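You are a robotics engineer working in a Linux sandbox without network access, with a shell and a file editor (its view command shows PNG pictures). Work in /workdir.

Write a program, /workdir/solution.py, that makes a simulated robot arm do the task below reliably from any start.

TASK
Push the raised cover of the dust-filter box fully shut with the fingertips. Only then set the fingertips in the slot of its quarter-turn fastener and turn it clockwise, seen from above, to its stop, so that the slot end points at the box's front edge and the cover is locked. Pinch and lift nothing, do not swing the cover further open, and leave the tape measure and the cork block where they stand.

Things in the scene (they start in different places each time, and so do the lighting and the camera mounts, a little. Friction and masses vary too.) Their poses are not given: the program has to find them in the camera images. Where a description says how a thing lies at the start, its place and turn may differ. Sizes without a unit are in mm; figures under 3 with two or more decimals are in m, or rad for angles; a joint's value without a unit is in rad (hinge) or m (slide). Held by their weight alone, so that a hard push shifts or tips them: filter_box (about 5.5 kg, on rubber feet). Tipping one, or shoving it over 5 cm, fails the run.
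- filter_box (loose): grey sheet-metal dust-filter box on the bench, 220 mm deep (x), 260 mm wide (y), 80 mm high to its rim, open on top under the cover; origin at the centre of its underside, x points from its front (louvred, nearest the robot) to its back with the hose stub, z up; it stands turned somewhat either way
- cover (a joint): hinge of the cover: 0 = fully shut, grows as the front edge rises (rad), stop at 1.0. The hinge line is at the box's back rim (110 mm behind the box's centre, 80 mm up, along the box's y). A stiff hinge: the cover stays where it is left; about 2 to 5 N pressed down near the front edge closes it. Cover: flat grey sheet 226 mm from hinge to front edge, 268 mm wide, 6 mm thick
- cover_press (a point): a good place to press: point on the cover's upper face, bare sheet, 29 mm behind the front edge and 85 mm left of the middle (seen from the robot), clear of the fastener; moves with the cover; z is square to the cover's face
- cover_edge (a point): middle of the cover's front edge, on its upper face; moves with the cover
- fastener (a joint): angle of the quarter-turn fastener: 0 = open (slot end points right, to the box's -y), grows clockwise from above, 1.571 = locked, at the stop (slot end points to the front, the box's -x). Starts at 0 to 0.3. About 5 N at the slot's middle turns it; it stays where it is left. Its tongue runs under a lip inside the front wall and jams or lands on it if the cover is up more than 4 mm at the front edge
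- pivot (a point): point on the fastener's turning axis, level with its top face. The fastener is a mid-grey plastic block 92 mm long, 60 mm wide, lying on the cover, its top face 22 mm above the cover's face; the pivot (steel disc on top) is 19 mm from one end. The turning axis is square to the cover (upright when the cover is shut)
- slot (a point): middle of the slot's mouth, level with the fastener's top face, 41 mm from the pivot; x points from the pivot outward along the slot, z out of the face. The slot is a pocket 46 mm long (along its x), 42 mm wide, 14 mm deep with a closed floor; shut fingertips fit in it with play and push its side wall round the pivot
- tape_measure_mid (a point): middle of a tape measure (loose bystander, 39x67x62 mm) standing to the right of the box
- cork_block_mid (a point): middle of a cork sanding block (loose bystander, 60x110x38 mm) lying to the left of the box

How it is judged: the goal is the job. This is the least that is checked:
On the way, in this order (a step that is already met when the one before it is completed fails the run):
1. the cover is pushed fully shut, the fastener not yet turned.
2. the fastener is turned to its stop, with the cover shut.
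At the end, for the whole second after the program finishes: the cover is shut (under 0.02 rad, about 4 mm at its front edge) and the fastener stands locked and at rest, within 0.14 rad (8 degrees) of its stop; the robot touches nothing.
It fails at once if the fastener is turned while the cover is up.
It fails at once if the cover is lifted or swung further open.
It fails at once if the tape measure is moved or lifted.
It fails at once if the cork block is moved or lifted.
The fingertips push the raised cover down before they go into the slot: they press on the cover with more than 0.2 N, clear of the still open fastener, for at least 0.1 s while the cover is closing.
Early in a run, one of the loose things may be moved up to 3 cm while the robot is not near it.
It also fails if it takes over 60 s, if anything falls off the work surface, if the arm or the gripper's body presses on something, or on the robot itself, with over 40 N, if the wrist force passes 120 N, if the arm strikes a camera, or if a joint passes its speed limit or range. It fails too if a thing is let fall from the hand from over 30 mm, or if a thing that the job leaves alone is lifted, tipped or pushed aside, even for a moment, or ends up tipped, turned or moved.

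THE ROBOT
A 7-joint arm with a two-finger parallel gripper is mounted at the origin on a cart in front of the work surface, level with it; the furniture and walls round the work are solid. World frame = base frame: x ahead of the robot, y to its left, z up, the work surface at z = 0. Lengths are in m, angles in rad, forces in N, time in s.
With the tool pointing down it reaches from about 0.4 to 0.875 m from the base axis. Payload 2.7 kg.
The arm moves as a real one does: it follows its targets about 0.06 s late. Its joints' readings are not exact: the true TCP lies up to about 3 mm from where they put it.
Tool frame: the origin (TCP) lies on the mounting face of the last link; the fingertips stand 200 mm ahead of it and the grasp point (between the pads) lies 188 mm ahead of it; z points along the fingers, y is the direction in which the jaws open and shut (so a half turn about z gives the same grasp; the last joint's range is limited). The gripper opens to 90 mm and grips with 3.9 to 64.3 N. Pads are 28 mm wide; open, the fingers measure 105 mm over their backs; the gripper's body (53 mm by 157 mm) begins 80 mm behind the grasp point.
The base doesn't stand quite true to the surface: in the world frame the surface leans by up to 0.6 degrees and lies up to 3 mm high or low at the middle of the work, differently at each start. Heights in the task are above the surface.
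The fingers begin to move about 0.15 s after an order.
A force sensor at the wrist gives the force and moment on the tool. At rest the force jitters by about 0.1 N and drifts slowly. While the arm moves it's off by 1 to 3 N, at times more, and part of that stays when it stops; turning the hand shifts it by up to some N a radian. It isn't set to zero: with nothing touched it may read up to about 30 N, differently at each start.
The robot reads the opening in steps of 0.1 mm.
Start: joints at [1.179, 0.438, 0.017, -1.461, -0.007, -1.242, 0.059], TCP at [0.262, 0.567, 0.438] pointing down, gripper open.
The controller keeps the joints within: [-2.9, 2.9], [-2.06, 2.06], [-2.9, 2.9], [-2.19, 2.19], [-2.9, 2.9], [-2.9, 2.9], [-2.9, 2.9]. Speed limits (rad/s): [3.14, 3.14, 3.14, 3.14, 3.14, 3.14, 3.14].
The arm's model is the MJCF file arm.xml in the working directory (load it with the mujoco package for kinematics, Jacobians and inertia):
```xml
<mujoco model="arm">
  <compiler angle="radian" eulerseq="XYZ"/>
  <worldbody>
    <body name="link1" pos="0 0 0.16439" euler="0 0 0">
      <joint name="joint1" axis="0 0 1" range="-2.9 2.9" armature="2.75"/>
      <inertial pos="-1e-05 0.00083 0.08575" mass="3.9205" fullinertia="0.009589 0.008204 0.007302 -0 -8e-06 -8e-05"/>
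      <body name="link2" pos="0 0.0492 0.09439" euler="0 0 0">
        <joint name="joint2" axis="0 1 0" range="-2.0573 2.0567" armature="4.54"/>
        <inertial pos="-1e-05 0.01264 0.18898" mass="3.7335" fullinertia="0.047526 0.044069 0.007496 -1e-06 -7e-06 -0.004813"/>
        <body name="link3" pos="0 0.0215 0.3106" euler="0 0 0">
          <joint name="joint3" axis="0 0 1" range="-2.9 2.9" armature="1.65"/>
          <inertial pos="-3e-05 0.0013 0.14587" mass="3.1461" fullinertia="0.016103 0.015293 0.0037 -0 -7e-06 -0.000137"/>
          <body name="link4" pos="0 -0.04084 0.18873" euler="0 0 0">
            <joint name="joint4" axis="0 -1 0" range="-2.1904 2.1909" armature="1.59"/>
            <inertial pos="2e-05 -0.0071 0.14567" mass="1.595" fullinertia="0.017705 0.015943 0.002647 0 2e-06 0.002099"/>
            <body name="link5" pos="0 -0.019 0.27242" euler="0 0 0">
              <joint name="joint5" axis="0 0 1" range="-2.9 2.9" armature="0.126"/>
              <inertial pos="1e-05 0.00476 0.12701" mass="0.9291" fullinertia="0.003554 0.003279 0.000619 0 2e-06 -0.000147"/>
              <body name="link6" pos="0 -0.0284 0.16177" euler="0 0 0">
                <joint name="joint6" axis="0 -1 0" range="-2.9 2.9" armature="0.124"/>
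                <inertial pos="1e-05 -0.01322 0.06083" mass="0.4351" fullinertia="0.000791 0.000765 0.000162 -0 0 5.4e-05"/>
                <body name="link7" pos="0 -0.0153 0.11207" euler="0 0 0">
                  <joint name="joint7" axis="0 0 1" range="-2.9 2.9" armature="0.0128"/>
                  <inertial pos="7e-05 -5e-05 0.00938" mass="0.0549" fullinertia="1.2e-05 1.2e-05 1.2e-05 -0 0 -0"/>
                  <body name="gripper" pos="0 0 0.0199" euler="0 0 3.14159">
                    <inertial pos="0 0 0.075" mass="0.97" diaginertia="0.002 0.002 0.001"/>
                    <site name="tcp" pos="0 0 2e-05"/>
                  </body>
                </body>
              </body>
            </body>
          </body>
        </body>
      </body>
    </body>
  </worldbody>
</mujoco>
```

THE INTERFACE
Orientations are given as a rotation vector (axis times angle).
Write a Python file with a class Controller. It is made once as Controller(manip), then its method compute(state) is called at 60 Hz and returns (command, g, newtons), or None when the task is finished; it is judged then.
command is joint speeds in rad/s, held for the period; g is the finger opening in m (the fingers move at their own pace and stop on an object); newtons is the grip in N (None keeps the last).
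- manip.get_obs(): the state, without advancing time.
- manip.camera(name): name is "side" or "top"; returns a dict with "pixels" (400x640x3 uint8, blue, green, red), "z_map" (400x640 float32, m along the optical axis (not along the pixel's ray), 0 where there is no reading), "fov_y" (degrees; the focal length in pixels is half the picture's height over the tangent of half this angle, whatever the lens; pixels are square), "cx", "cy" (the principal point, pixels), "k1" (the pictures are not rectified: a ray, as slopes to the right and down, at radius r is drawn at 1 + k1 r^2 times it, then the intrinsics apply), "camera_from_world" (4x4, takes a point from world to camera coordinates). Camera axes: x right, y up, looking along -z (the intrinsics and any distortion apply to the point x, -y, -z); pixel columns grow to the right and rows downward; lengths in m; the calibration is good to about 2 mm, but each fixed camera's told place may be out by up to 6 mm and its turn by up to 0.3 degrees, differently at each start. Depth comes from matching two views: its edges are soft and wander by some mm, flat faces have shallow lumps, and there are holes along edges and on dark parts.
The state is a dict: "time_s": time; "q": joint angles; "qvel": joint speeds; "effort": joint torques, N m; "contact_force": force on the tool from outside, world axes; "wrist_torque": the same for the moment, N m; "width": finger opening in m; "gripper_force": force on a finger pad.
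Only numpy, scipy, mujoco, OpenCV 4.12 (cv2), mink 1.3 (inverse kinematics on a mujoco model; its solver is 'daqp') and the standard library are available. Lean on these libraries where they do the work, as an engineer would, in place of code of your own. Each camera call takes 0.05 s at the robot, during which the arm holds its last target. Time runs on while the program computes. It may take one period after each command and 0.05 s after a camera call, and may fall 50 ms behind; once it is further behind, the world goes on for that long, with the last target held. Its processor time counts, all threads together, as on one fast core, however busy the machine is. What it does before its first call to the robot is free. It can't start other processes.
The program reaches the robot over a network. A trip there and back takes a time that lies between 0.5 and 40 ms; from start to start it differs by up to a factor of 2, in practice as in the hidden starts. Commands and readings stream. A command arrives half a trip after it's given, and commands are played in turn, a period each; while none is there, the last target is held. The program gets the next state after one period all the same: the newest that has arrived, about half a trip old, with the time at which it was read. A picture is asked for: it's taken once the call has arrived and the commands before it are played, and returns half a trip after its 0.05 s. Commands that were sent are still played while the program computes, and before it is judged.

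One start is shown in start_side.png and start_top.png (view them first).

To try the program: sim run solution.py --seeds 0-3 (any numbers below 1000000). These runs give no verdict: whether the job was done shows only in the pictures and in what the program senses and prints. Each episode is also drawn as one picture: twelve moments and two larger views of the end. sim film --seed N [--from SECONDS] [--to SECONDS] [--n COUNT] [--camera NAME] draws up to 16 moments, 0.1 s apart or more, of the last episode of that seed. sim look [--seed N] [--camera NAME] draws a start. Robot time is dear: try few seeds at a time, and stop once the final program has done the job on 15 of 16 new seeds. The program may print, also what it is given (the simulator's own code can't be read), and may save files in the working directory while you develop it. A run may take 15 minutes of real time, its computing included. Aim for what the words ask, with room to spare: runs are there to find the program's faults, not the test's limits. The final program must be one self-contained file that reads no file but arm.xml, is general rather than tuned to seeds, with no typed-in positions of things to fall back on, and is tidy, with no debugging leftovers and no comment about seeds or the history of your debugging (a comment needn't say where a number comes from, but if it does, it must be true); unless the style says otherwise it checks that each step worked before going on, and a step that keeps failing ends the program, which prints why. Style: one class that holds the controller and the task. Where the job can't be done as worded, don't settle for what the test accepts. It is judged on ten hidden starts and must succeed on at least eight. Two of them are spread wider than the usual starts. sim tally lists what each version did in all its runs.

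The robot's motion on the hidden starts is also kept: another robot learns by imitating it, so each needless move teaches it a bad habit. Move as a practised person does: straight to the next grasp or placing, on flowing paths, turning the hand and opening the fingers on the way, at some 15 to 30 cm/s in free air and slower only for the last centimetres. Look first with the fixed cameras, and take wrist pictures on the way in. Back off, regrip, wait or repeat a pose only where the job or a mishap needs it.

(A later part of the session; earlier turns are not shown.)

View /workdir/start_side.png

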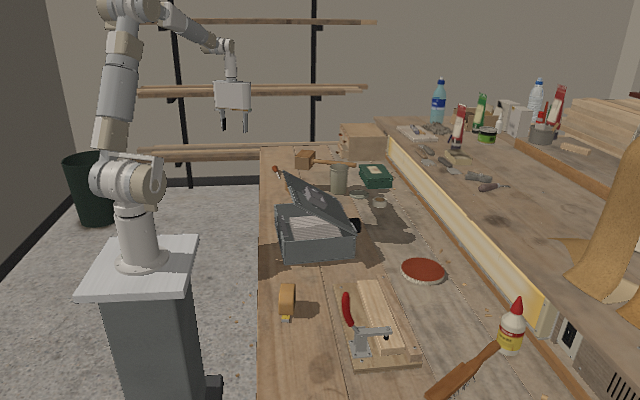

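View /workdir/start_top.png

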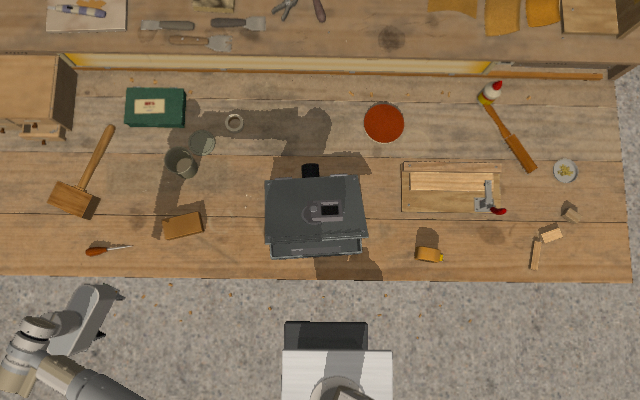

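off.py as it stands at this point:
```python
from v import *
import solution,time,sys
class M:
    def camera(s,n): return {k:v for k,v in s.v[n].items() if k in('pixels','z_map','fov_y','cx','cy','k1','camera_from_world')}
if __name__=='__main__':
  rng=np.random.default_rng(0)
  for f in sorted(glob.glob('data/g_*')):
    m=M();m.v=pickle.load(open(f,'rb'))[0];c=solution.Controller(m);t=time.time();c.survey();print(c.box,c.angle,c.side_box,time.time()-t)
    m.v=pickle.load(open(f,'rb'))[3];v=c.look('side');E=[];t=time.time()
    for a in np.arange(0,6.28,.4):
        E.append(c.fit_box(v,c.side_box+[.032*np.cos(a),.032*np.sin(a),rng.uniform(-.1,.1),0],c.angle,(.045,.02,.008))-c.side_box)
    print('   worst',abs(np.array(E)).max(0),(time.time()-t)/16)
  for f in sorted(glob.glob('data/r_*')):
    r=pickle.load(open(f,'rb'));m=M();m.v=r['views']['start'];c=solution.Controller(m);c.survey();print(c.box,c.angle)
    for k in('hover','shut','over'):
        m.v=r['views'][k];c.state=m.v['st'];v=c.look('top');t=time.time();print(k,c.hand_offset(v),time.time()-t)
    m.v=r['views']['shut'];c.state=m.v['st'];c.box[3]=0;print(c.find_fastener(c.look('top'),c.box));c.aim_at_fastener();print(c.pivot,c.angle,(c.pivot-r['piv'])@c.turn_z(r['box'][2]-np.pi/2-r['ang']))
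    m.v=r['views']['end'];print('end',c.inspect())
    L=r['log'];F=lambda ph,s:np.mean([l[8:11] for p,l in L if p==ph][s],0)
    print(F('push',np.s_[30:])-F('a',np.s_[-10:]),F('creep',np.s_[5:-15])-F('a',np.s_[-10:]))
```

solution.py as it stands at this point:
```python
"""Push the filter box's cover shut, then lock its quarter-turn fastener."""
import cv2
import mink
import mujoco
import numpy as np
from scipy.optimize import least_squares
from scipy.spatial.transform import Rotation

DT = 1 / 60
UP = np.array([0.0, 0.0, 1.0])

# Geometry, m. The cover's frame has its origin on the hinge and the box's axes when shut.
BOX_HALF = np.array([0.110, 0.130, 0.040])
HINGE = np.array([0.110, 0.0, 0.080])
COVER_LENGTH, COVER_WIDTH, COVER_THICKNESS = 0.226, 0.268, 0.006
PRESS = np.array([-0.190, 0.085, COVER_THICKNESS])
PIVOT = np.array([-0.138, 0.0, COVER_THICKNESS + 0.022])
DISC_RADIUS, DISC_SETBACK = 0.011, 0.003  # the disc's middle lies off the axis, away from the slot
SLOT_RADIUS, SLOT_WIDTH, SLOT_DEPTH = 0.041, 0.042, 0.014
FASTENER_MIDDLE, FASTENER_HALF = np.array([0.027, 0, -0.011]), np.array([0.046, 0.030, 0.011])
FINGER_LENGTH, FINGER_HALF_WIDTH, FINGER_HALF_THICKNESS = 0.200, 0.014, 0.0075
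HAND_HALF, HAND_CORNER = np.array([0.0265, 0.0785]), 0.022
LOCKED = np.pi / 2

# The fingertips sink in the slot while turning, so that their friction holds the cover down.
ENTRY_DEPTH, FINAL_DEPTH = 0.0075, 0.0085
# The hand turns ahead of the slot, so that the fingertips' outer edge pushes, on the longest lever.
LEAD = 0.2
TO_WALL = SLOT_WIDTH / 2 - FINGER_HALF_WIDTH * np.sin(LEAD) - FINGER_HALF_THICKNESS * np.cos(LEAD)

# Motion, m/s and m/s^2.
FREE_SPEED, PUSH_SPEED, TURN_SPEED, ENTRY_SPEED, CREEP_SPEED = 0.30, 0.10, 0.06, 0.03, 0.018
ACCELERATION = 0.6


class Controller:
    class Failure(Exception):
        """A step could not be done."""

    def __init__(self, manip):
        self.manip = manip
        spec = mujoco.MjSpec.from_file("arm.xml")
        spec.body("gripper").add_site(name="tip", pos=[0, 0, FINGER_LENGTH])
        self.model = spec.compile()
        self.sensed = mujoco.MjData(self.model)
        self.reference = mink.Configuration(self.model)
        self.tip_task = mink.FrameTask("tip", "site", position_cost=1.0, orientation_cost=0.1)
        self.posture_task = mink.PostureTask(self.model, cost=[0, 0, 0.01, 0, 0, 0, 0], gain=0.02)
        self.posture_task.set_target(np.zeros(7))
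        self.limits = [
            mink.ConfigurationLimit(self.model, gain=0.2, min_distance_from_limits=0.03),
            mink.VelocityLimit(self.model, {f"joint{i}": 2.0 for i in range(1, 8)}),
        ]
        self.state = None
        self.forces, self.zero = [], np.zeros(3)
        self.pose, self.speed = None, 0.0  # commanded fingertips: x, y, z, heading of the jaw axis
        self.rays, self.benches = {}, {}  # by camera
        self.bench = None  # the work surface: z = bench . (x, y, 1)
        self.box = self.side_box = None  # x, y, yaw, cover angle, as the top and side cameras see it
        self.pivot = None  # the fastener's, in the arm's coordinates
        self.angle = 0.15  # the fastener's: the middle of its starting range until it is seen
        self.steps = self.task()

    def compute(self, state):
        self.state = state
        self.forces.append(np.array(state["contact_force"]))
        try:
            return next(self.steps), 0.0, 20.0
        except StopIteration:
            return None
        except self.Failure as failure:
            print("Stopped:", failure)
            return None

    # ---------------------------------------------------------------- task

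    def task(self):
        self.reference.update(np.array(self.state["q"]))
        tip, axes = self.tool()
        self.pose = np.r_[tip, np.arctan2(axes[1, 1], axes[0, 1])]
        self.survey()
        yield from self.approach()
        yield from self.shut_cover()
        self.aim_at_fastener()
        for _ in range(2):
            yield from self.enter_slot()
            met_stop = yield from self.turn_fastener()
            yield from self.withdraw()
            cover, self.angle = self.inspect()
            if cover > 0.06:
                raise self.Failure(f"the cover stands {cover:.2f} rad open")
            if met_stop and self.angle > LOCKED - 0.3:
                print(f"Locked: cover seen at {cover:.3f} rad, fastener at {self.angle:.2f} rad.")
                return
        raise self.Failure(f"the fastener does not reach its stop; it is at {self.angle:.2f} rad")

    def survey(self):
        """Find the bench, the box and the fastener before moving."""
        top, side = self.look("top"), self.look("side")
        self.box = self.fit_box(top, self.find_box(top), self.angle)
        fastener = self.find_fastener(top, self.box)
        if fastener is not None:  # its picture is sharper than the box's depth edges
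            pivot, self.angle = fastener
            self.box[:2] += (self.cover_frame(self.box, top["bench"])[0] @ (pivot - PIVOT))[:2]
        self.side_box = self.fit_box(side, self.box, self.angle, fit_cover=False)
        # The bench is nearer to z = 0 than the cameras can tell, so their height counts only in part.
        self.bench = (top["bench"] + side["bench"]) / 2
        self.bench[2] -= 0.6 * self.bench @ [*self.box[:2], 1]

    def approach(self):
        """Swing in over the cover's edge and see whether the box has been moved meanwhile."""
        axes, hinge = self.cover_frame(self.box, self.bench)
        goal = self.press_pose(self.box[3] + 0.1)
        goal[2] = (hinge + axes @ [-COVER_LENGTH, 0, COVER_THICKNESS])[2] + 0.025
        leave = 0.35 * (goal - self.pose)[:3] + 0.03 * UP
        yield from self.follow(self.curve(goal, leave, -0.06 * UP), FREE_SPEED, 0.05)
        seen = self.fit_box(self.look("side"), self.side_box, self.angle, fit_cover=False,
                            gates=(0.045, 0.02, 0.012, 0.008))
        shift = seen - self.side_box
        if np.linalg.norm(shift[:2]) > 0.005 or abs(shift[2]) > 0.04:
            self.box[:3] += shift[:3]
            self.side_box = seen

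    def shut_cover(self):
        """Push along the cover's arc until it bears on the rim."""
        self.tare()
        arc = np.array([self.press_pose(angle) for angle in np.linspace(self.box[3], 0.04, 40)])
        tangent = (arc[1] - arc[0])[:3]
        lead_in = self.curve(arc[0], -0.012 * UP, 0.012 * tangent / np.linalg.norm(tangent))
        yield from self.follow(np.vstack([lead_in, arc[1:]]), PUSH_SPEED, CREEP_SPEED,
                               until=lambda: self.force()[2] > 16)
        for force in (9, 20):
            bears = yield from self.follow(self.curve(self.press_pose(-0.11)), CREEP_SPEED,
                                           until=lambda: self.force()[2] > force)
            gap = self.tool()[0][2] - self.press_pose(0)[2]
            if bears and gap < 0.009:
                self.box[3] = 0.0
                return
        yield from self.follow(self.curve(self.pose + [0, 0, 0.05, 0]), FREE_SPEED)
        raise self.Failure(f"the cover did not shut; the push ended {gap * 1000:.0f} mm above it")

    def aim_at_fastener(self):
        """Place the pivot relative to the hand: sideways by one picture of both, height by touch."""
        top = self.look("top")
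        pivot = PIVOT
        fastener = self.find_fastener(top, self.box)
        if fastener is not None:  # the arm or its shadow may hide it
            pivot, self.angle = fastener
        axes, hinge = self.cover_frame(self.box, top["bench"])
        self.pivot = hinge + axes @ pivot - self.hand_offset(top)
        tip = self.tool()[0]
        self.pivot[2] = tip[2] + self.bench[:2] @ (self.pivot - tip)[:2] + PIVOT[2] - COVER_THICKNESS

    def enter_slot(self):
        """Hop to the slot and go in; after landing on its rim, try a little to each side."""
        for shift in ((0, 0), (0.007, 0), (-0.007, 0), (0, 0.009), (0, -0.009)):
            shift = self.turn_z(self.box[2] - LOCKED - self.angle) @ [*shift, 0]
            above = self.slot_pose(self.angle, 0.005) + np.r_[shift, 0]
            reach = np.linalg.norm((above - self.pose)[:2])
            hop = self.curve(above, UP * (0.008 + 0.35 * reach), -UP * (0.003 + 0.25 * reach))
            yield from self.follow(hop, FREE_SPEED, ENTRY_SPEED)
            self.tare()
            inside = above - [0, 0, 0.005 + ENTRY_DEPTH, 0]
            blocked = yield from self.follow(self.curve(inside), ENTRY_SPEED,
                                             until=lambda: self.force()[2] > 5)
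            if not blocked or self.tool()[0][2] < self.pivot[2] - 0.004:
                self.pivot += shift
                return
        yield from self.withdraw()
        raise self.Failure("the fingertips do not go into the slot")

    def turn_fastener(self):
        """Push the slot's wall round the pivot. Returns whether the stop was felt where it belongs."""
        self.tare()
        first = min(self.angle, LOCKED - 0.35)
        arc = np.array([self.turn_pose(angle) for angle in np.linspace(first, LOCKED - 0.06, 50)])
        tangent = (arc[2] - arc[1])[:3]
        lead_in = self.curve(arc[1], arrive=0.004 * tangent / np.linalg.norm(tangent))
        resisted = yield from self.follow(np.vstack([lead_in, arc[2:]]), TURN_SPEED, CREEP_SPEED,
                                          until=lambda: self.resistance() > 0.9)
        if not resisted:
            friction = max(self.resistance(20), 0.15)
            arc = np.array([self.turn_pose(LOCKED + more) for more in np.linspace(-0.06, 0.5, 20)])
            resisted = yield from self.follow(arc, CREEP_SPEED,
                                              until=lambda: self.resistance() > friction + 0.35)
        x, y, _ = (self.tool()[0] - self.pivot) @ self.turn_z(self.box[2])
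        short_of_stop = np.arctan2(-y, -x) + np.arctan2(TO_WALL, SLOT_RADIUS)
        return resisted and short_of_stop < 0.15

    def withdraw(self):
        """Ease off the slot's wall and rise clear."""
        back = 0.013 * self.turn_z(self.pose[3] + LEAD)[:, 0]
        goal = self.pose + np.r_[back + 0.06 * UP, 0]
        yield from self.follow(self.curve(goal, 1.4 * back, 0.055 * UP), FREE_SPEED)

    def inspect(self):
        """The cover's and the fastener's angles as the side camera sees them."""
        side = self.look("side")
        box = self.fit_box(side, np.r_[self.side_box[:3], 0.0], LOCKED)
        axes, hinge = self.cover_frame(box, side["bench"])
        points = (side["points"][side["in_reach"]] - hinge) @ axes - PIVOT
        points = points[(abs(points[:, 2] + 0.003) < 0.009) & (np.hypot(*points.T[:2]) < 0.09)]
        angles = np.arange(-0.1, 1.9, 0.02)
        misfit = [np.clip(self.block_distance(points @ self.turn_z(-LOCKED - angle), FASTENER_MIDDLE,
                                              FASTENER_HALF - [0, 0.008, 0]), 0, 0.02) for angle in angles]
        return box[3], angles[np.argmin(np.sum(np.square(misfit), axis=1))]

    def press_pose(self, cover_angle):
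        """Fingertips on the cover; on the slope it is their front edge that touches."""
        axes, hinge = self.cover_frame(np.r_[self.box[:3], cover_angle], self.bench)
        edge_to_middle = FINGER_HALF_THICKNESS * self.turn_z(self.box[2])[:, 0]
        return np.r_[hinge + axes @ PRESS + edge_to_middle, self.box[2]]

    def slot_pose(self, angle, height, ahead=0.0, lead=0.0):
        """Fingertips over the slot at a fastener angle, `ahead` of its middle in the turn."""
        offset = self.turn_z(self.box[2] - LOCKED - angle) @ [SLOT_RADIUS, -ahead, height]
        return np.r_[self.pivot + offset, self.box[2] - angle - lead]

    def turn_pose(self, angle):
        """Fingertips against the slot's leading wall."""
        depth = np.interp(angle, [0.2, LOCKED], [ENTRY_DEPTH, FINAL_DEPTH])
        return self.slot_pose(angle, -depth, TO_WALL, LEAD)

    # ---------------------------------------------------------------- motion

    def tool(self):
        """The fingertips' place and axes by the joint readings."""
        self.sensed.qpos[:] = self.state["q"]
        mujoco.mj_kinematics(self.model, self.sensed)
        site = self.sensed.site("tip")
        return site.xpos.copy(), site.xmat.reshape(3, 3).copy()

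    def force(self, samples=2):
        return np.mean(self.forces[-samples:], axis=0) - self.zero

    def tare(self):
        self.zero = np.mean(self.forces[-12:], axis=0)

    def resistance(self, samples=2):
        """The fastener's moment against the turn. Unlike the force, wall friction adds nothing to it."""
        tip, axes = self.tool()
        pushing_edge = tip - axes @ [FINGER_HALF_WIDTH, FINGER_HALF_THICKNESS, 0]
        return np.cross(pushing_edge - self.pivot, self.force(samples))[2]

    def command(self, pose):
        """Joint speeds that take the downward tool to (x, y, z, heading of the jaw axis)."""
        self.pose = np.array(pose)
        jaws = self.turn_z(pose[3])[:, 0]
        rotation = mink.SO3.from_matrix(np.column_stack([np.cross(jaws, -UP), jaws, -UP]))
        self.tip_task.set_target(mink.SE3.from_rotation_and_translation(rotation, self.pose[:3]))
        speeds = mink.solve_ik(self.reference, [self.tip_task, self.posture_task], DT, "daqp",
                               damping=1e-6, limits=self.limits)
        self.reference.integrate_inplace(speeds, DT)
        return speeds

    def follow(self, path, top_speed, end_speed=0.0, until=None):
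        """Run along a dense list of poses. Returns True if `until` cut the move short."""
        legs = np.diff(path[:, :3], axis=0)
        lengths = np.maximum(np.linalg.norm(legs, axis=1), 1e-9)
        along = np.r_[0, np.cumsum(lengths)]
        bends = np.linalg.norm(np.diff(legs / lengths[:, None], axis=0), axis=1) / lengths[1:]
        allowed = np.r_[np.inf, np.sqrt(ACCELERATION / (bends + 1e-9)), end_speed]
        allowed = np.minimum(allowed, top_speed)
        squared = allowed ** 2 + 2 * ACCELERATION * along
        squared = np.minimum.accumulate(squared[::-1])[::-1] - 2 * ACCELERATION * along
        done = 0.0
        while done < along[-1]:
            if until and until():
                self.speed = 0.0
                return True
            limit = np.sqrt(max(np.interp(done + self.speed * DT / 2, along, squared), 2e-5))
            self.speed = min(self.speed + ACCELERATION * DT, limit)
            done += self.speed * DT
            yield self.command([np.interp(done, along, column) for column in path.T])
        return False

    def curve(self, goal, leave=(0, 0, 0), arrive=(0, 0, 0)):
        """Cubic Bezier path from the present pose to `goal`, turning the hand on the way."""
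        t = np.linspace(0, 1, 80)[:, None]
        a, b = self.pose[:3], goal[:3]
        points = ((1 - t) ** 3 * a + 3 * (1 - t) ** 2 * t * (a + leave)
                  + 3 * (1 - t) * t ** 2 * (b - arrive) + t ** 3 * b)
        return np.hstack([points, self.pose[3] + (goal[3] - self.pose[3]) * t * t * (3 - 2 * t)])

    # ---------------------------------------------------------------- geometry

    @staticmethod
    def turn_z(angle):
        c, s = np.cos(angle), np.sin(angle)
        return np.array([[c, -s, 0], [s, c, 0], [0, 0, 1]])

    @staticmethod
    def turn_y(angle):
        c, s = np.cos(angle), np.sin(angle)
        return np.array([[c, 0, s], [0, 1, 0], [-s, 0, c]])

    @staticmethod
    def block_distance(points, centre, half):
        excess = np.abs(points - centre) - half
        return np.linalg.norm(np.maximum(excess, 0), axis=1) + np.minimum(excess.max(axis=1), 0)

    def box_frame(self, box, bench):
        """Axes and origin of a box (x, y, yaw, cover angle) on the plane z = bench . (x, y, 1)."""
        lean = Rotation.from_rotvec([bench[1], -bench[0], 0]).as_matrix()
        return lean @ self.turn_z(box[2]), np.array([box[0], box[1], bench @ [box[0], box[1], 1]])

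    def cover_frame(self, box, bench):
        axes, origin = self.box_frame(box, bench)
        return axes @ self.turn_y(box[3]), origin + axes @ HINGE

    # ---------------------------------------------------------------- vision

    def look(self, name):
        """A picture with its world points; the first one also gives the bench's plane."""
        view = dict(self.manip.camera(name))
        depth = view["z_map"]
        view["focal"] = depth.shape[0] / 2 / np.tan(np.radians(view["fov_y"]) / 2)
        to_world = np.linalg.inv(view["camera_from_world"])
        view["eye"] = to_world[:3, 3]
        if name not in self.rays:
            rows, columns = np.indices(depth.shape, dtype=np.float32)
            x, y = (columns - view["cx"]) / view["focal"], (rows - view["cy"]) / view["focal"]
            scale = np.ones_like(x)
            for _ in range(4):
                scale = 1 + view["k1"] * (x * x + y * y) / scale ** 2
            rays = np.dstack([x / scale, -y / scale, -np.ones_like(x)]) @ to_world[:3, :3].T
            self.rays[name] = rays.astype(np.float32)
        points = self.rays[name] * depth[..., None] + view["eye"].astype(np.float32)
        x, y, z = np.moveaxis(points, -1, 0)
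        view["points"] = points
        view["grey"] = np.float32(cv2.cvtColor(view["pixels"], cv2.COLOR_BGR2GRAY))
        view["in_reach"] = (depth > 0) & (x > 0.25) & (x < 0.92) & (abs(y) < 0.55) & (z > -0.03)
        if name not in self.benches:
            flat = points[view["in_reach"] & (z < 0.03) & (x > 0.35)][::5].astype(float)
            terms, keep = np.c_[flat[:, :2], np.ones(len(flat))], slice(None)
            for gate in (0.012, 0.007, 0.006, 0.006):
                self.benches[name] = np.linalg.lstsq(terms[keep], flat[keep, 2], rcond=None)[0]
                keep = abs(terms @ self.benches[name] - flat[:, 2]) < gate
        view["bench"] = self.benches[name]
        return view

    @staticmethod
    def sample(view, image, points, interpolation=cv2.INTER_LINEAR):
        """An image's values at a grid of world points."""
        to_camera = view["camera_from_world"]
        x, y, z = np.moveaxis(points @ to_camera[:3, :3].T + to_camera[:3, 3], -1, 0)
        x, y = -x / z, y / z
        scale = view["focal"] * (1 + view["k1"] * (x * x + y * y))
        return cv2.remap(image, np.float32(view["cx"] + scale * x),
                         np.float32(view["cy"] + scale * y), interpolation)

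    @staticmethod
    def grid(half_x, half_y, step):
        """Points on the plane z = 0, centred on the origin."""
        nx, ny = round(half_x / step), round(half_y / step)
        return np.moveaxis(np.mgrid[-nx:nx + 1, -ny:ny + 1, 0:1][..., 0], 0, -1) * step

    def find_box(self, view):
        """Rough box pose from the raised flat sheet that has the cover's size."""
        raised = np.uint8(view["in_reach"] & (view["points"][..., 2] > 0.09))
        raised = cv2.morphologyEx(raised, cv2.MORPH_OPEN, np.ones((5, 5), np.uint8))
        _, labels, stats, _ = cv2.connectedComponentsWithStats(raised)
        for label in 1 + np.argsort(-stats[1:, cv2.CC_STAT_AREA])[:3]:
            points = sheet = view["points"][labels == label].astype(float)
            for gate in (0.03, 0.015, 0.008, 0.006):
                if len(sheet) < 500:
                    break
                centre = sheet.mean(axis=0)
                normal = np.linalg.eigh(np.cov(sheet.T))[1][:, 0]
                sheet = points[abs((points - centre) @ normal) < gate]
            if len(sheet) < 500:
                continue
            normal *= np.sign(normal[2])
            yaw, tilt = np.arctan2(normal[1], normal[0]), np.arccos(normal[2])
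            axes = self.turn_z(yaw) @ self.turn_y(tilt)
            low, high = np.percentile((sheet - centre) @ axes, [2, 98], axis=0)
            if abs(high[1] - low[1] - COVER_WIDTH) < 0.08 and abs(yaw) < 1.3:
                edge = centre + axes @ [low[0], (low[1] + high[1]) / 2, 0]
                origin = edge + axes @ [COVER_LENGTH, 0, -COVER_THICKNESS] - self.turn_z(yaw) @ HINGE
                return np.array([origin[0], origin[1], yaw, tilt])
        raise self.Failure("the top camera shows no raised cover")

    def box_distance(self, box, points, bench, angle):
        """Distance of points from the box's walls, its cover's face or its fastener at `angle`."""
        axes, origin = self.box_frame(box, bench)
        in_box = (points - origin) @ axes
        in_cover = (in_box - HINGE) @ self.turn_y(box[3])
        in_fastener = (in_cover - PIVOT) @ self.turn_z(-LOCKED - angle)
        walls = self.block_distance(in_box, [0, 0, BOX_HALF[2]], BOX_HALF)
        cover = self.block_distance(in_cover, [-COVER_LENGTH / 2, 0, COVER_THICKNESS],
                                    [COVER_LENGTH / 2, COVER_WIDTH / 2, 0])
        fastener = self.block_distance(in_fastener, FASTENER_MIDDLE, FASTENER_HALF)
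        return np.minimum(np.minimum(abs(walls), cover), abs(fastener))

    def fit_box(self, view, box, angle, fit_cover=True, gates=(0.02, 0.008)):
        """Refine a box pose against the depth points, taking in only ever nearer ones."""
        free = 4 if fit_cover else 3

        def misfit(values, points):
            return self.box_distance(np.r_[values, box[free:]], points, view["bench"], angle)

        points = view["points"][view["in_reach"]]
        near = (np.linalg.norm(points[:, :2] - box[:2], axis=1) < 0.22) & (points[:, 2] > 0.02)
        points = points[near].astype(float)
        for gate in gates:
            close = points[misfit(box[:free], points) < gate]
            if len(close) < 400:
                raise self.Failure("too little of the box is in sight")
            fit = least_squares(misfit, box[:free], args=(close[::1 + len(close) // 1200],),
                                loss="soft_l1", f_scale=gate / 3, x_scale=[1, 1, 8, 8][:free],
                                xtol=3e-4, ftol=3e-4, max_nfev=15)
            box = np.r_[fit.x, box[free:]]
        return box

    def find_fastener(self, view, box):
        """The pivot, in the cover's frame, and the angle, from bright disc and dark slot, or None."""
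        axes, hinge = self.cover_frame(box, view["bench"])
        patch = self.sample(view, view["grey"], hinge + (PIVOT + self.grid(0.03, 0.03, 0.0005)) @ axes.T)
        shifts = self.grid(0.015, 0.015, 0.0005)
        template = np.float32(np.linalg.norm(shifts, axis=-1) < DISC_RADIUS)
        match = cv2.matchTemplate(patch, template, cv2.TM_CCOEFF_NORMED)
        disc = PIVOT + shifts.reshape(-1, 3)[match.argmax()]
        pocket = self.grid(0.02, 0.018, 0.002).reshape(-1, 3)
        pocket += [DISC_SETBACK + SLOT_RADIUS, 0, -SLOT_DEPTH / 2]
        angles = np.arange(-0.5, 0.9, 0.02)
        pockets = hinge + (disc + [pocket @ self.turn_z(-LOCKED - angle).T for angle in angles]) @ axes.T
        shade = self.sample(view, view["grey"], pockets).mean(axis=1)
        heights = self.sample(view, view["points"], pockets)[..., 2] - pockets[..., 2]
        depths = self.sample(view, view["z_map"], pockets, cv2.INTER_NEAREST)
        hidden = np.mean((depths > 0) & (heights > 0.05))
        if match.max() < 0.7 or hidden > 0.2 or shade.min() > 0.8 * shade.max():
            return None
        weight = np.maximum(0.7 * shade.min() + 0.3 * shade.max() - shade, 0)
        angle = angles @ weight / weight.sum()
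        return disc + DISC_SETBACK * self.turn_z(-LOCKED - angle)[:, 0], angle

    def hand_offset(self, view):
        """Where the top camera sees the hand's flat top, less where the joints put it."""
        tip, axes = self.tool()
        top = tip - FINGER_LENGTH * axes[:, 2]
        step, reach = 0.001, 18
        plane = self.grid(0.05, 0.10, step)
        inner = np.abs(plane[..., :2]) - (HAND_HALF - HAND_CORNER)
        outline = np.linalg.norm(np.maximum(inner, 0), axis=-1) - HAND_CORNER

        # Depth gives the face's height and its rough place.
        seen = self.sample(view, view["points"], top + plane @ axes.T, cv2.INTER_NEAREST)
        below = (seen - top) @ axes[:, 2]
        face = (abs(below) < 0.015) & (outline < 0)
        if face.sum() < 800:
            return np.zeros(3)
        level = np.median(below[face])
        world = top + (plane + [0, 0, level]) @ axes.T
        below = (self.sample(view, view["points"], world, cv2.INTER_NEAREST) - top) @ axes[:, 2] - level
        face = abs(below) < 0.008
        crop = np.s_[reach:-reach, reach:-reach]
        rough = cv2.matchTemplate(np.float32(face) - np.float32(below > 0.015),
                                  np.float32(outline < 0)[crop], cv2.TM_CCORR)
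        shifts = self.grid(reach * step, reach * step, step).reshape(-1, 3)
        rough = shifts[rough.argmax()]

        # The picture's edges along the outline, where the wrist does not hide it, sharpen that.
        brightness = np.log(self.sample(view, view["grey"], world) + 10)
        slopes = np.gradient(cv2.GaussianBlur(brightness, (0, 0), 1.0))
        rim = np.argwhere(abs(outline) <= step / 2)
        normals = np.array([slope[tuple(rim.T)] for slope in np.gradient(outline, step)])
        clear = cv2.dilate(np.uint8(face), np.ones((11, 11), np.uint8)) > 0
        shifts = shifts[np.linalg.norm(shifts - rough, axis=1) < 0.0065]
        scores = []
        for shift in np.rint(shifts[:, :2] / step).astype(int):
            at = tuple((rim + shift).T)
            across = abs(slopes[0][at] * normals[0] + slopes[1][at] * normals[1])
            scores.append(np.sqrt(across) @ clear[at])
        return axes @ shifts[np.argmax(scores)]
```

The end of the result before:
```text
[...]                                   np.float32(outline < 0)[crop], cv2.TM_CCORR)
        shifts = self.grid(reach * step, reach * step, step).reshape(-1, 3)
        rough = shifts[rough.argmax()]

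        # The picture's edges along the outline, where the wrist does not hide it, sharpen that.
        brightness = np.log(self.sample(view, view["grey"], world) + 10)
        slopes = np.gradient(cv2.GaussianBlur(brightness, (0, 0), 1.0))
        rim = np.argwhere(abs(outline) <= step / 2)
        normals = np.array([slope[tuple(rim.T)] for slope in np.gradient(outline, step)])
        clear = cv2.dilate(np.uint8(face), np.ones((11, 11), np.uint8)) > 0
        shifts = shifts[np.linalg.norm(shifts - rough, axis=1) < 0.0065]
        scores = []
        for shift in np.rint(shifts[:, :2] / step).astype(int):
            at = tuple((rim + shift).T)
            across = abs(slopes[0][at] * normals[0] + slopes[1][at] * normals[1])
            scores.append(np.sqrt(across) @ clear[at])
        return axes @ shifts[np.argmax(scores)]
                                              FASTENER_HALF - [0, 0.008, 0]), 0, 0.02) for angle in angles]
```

```bash
cd /workdir; cat > q5.py <<'E'
from off import *
for f in sorted(glob.glob('data/s_*'))[-12:]:
    r=pickle.load(open(f,'rb'))
    if abs(r['box'][0]-.5925)<1e-3: cv2.imwrite('a.png',np.hstack([cv2.resize(r['views'][k]['side']['pixels'][220:360,220:360],None,fx=4,fy=4) for k in('start','hover','out')]))
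    L=np.array([l[1] for l in r['log'] if l[0]=='turn'])[20:];z=L[:,7];print('max rise mm',((z-np.minimum.accumulate(z)).max()*1000).round(1))
E
python q5.py
python - <<'E'
s=open('/workdir/solution.py').read()
s=s.replace("# The fingertips sink in the slot while turning, so that their friction holds the cover down.","# The fingertips sink a little in the slot while turning, lest their friction lift the cover.")
s=s.replace('''        misfit = [np.clip(self.block_distance(points @ self.turn_z(-LOCKED - angle), FASTENER_MIDDLE,
                                              FASTENER_HALF - [0, 0.008, 0]), 0, 0.02) for angle in angles]
        return box[3], angles[np.argmin(np.sum(np.square(misfit), axis=1))]
''','''        core = FASTENER_HALF - [0, 0.008, 0]
        outside = [self.block_distance(points @ self.turn_z(-LOCKED - angle), FASTENER_MIDDLE, core)
                   for angle in angles]
        return box[3], angles[np.argmin(np.sum(np.clip(outside, 0, 0.02) ** 2, axis=1))]
''')
s=s.replace('view["eye"] = to_world[:3, 3]\n        ','').replace('view["eye"].astype','to_world[:3, 3].astype')
open('/workdir/solution.py','w').write(s)
E
(cat solution.py; echo "PROBE=0;FAKE=0"; cat devtail.py; echo "    def aim_at_fastener(s): super().aim_at_fastener();s.pivot[1]-=.013") > dev.py; sim run dev.py --seeds 30-31
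```

View /workdir/a.png

```text
max rise mm 0.6
max rise mm 0.6
max rise mm 0.7
max rise mm 0.7
max rise mm 0.1
max rise mm 0.7
max rise mm 0.5
max rise mm 0.6
max rise mm 0.3
max rise mm 0.3
max rise mm 0.1
max rise mm 0.8
seed 30: ran (11.22 s)
  peaks (forces smoothed over 0.04 s; joint_speed as a share of its limit): {'wrist_N': 20.27, 'joint_speed': 0.49}
  printed:
    box [0.5882 0.1283 0.1519 0.5272] 0.29 side [0.0043 0.0037 0.0056 0.    ]
    moved [0. 0. 0. 0.]
    gap -0.0017
    hand [-0.0045 -0.0037 -0.    ] fast (array([-0.1398,  0.0001,  0.028 ]), np.float64(0.26348718776544855))
    shift [0.0008 0.007  0.    ]
    stop True 1.765 0.63
    Locked: cover seen at 0.001 rad, fastener at 1.50 rad.
seed 31: ran (11.67 s)
  peaks (forces smoothed over 0.04 s; joint_speed as a share of its limit): {'wrist_N': 20.41, 'joint_speed': 0.49}
  printed:
    box [0.6021 0.0559 0.2171 0.4995] 0.02 side [-0.0158 -0.0058  0.0173  0.    ]
    moved [0. 0. 0. 0.]
    gap -0.0003
    hand [0.0066 0.0025 0.    ] fast (array([-0.1386,  0.    ,  0.028 ]), np.float64(0.02054120351194182))
    shift [-0.0014  0.0069  0.    ]
    stop True 1.801 0.71
    Locked: cover seen at 0.006 rad, fastener at 1.56 rad.
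seed 30 drawn, picture: /workdir/pics/film_26_30.png
seed 31 drawn, picture: /workdir/pics/film_26_31.png
2 run
```

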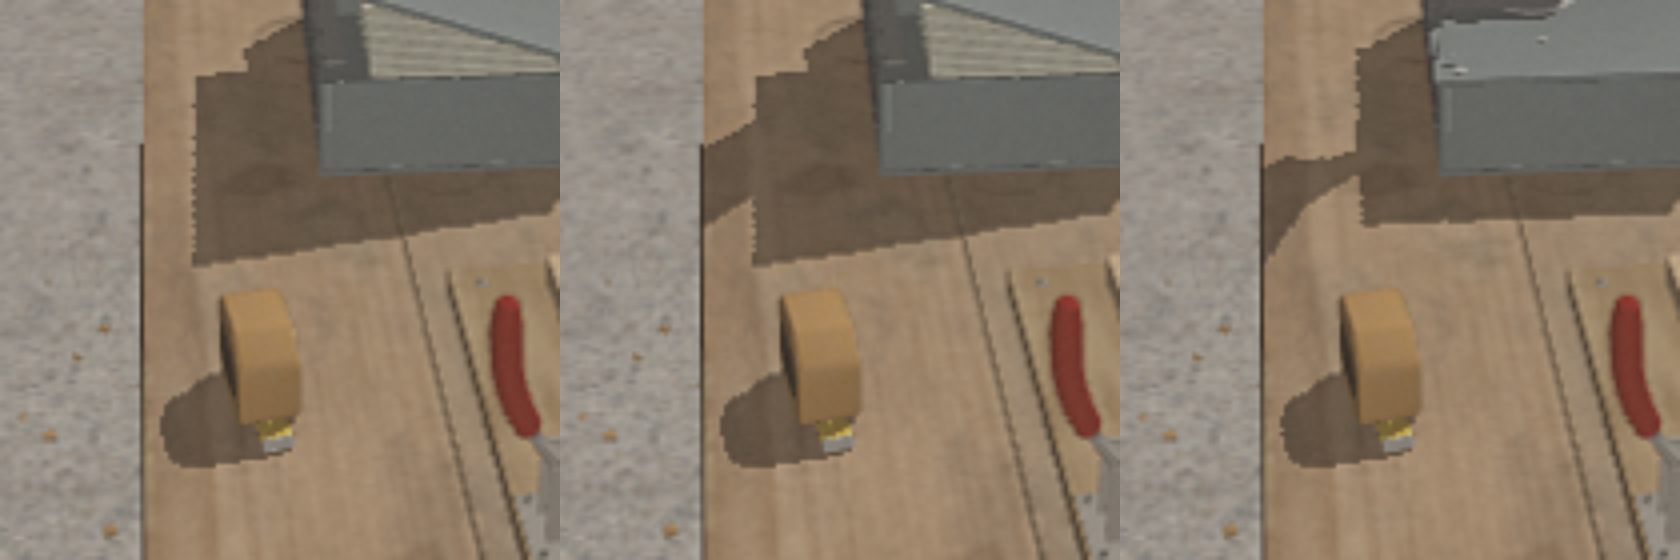

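```bash
cd /workdir; sim run solution.py --seeds 100-107; sim run solution.py --seeds 108-115; python - <<'E'
import glob,cv2,numpy as np
o=[]
for s in range(100,116):
    im=cv2.imread(glob.glob(f'pics/film_*_{s}.png')[0]);c=cv2.resize(im[790:1030,800:1010],None,fx=2.2,fy=2.2,interpolation=2);cv2.putText(c,str(s),(5,25),0,.8,(0,255,255),2);o.append(c)
cv2.imwrite('a.png',np.vstack([np.hstack(o[i:i+4]) for i in range(0,16,4)]))
E
```

View /workdir/a.png

```text
seed 100: ran (9.89 s)
  peaks (forces smoothed over 0.04 s; joint_speed as a share of its limit): {'wrist_N': 18.03, 'joint_speed': 0.49}
  printed:
    Locked: cover seen at 0.001 rad, fastener at 1.54 rad.
seed 101: ran (9.56 s)
  peaks (forces smoothed over 0.04 s; joint_speed as a share of its limit): {'wrist_N': 19.31, 'joint_speed': 0.49}
  printed:
    Locked: cover seen at 0.004 rad, fastener at 1.54 rad.
seed 102: ran (10.1 s)
  peaks (forces smoothed over 0.04 s; joint_speed as a share of its limit): {'wrist_N': 17.15, 'joint_speed': 0.49}
  printed:
    Locked: cover seen at 0.003 rad, fastener at 1.54 rad.
seed 103: ran (10.2 s)
  peaks (forces smoothed over 0.04 s; joint_speed as a share of its limit): {'wrist_N': 21.81, 'joint_speed': 0.49}
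  printed:
    Locked: cover seen at 0.004 rad, fastener at 1.50 rad.
seed 104: ran (9.5 s)
  peaks (forces smoothed over 0.04 s; joint_speed as a share of its limit): {'wrist_N': 16.64, 'joint_speed': 0.49}
  printed:
    Locked: cover seen at 0.001 rad, fastener at 1.58 rad.
seed 105: ran (9.3 s)
  peaks (forces smoothed over 0.04 s; joint_speed as a share of its limit): {'wrist_N': 16.12, 'joint_speed': 0.49}
  printed:
    Locked: cover seen at -0.001 rad, fastener at 1.52 rad.
seed 106: ran (9.75 s)
  peaks (forces smoothed over 0.04 s; joint_speed as a share of its limit): {'wrist_N': 23.5, 'joint_speed': 0.49}
  printed:
    Locked: cover seen at 0.000 rad, fastener at 1.54 rad.
seed 107: ran (9.82 s)
  peaks (forces smoothed over 0.04 s; joint_speed as a share of its limit): {'wrist_N': 19.92, 'joint_speed': 0.49}
  printed:
    Locked: cover seen at 0.004 rad, fastener at 1.54 rad.
seed 100 drawn, picture: /workdir/pics/film_34_100.png
seed 101 drawn, picture: /workdir/pics/film_34_101.png
seed 102 drawn, picture: /workdir/pics/film_34_102.png
seed 103 drawn, picture: /workdir/pics/film_34_103.png
seed 104 drawn, picture: /workdir/pics/film_34_104.png
seed 105 drawn, picture: /workdir/pics/film_34_105.png
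seed 106 drawn, picture: /workdir/pics/film_34_106.png
seed 107 drawn, picture: /workdir/pics/film_34_107.png
8 run
seed 108: ran (9.74 s)
  peaks (forces smoothed over 0.04 s; joint_speed as a share of its limit): {'wrist_N': 19.93, 'joint_speed': 0.49}
  printed:
    Locked: cover seen at 0.000 rad, fastener at 1.60 rad.
seed 109: ran (9.45 s)
  peaks (forces smoothed over 0.04 s; joint_speed as a share of its limit): {'wrist_N': 18.92, 'joint_speed': 0.49}
  printed:
    Locked: cover seen at -0.002 rad, fastener at 1.50 rad.
seed 110: ran (9.18 s)
  peaks (forces smoothed over 0.04 s; joint_speed as a share of its limit): {'wrist_N': 16.96, 'joint_speed': 0.49}
  printed:
    Locked: cover seen at 0.005 rad, fastener at 1.54 rad.
seed 111: ran (9.72 s)
  peaks (forces smoothed over 0.04 s; joint_speed as a share of its limit): {'wrist_N': 23.18, 'joint_speed': 0.49}
  printed:
    Locked: cover seen at 0.004 rad, fastener at 1.52 rad.
seed 112: ran (9.84 s)
  peaks (forces smoothed over 0.04 s; joint_speed as a share of its limit): {'wrist_N': 15.36, 'joint_speed': 0.48}
  printed:
    Locked: cover seen at 0.002 rad, fastener at 1.52 rad.
seed 113: ran (9.11 s)
  peaks (forces smoothed over 0.04 s; joint_speed as a share of its limit): {'wrist_N': 19.52, 'joint_speed': 0.49}
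  printed:
    Locked: cover seen at -0.003 rad, fastener at 1.54 rad.
seed 114: ran (9.87 s)
  peaks (forces smoothed over 0.04 s; joint_speed as a share of its limit): {'wrist_N': 21.41, 'joint_speed': 0.49}
  printed:
    Locked: cover seen at 0.004 rad, fastener at 1.52 rad.
seed 115: ran (9.76 s)
  peaks (forces smoothed over 0.04 s; joint_speed as a share of its limit): {'wrist_N': 18.3, 'joint_speed': 0.49}
  printed:
    Locked: cover seen at 0.007 rad, fastener at 1.50 rad.
seed 108 drawn, picture: /workdir/pics/film_42_108.png
seed 109 drawn, picture: /workdir/pics/film_42_109.png
seed 110 drawn, picture: /workdir/pics/film_42_110.png
seed 111 drawn, picture: /workdir/pics/film_42_111.png
seed 112 drawn, picture: /workdir/pics/film_42_112.png
seed 113 drawn, picture: /workdir/pics/film_42_113.png
seed 114 drawn, picture: /workdir/pics/film_42_114.png
seed 115 drawn, picture: /workdir/pics/film_42_115.png
8 run
```

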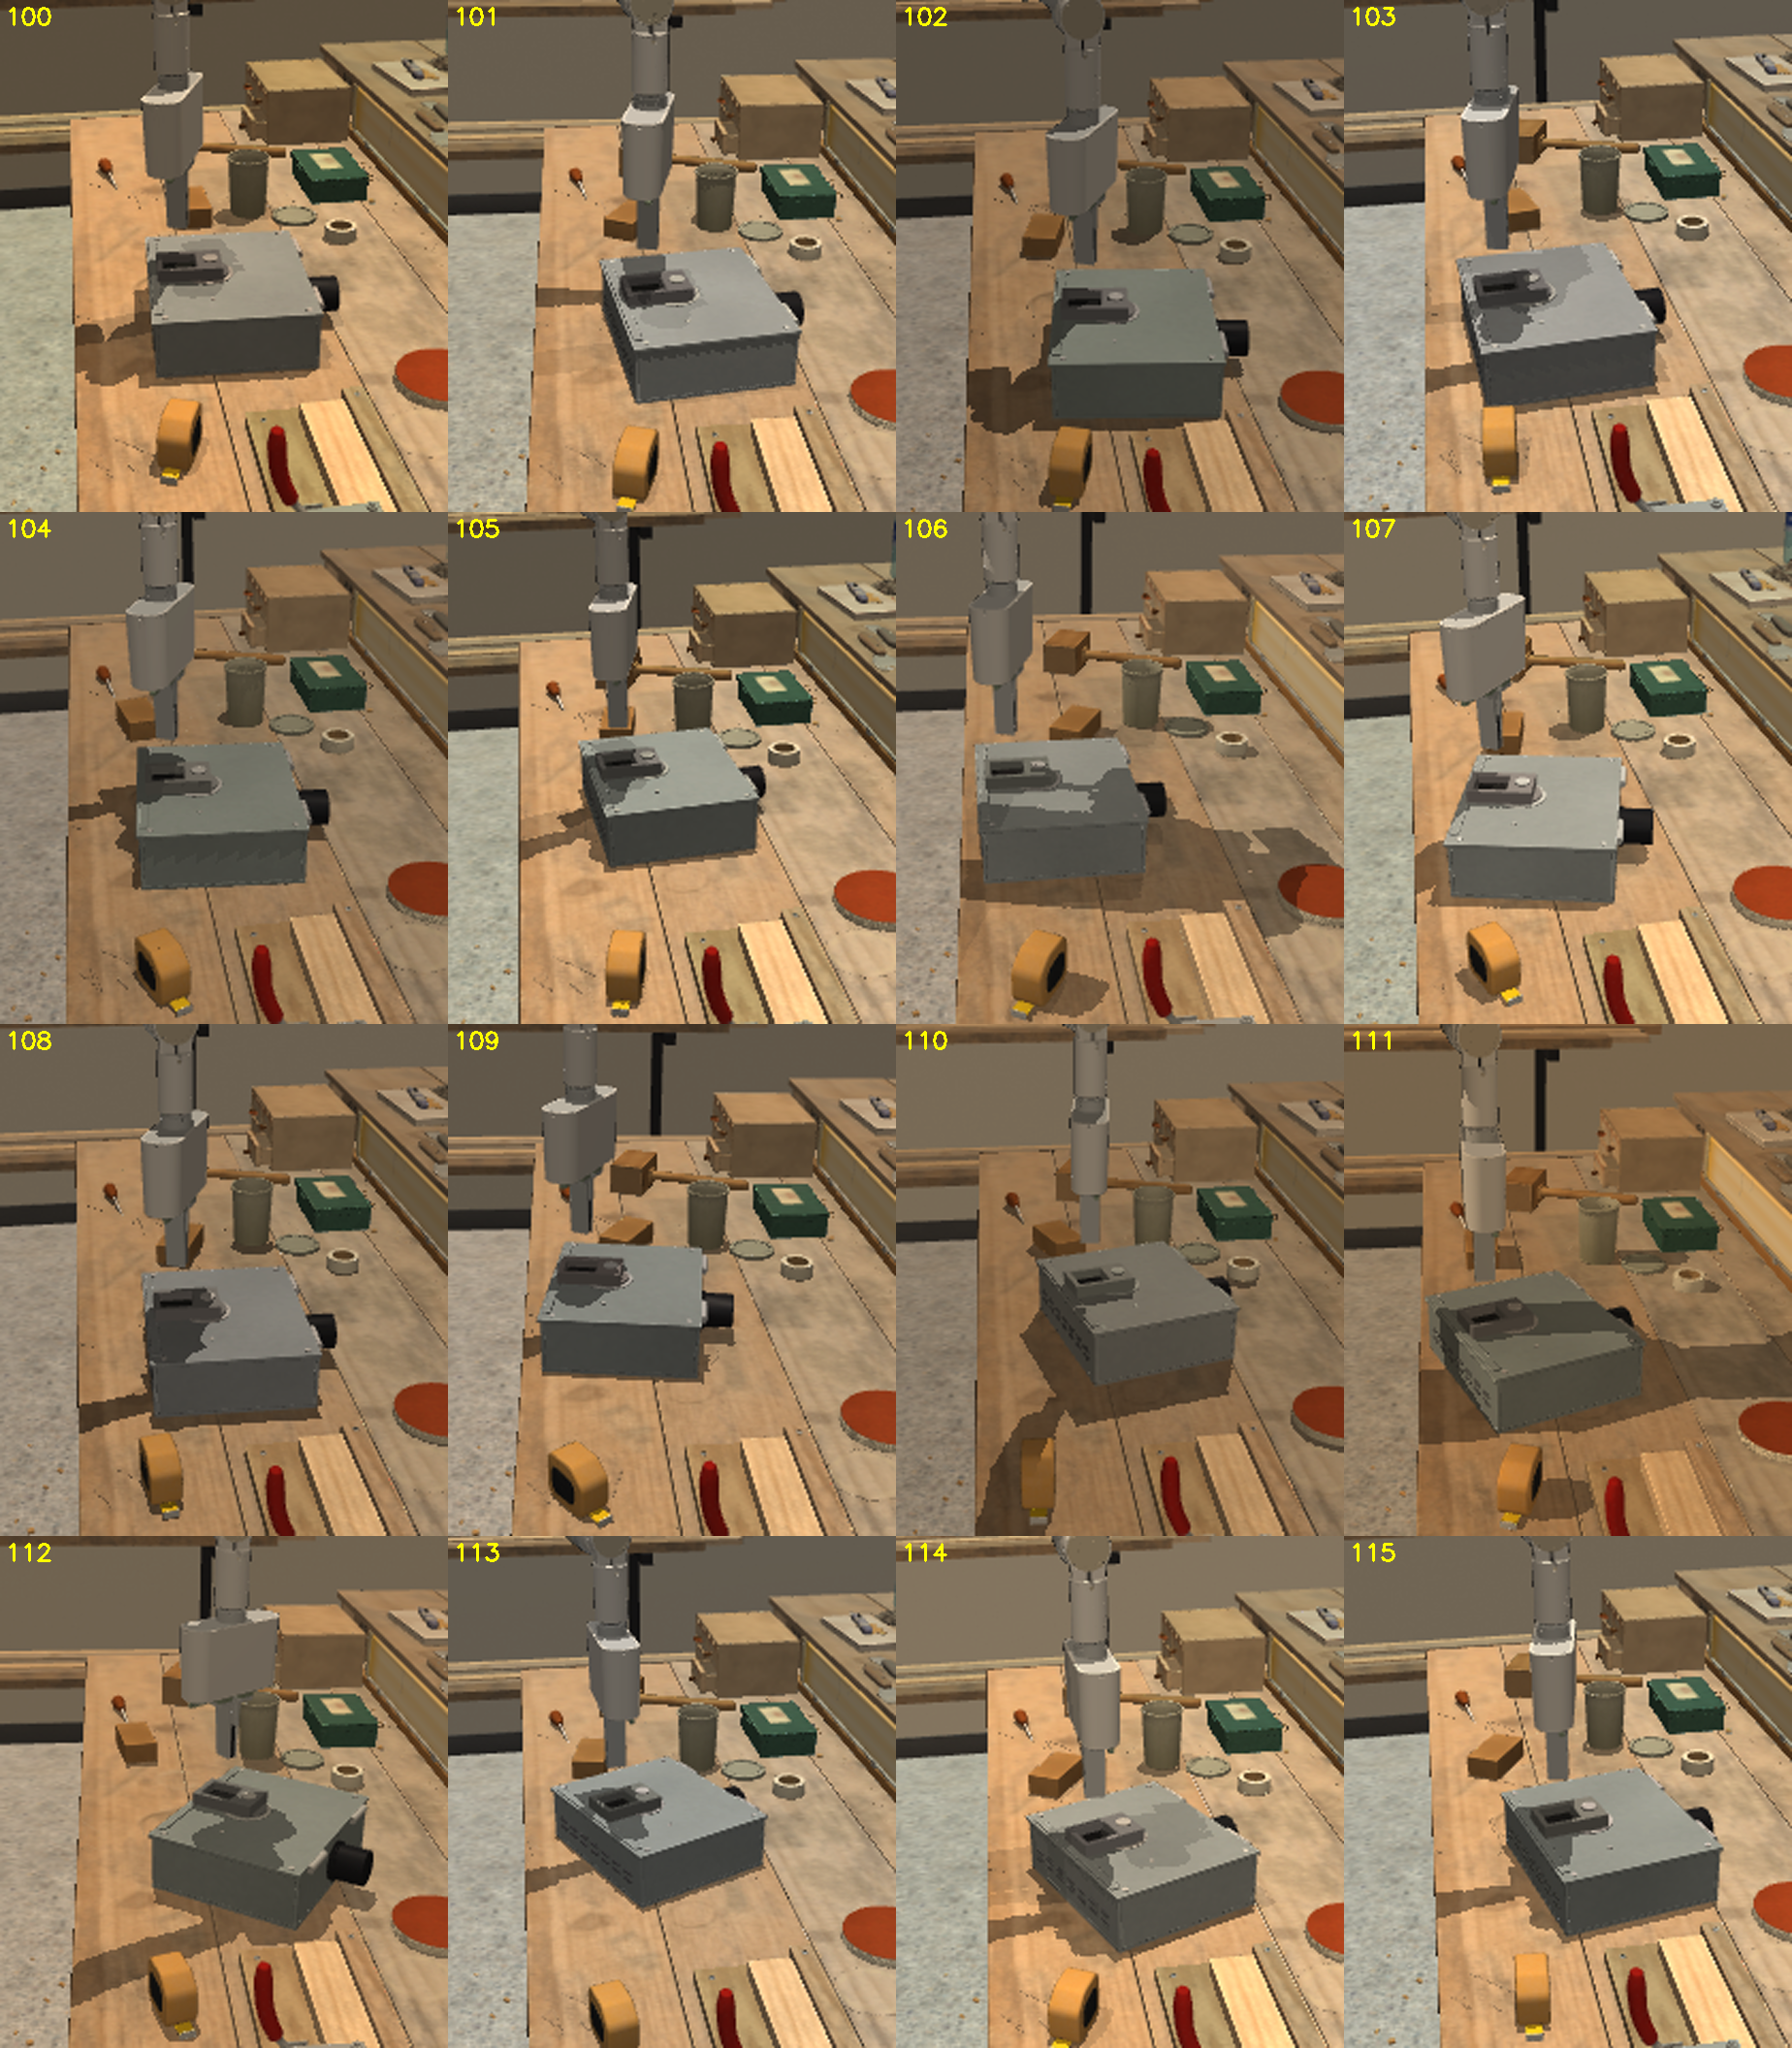

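```bash
cd /workdir; rm -rf data __pycache__ a.png b.png dev.py devtask.py devtail.py edit.py grab.py off*.py p.py p2.py q*.py v*.py; ls; sim tally
```

```text
arm.xml
pics
solution.py
start_side.png
start_top.png
version 1, grab.py: 6 runs, on seeds 0-5; peak wrist force 0 N, highest fall 0 mm, largest shift of a thing to be left alone 0 mm
version 2, dev.py: 2 runs, on seeds 0-1; peak wrist force 15 N, highest fall 0 mm, largest shift of a thing to be left alone 0 mm
version 3, dev.py: 4 runs, on seeds 1-4; peak wrist force 19 N, highest fall 0 mm, largest shift of a thing to be left alone 0 mm
version 4, dev.py: 8 runs, on seeds 10-17; peak wrist force 28 N, highest fall 0 mm, largest shift of a thing to be left alone 0 mm
version 5, dev.py: 4 runs, on seeds 20-23; peak wrist force 20 N, highest fall 0 mm, largest shift of a thing to be left alone 0 mm
version 6, dev.py: 2 runs, on seeds 30-31; peak wrist force 20 N, highest fall 0 mm, largest shift of a thing to be left alone 0 mm
version 7, solution.py as it stands: 16 runs, on seeds 100-115; peak wrist force 24 N, highest fall 0 mm, largest shift of a thing to be left alone 0 mm
```

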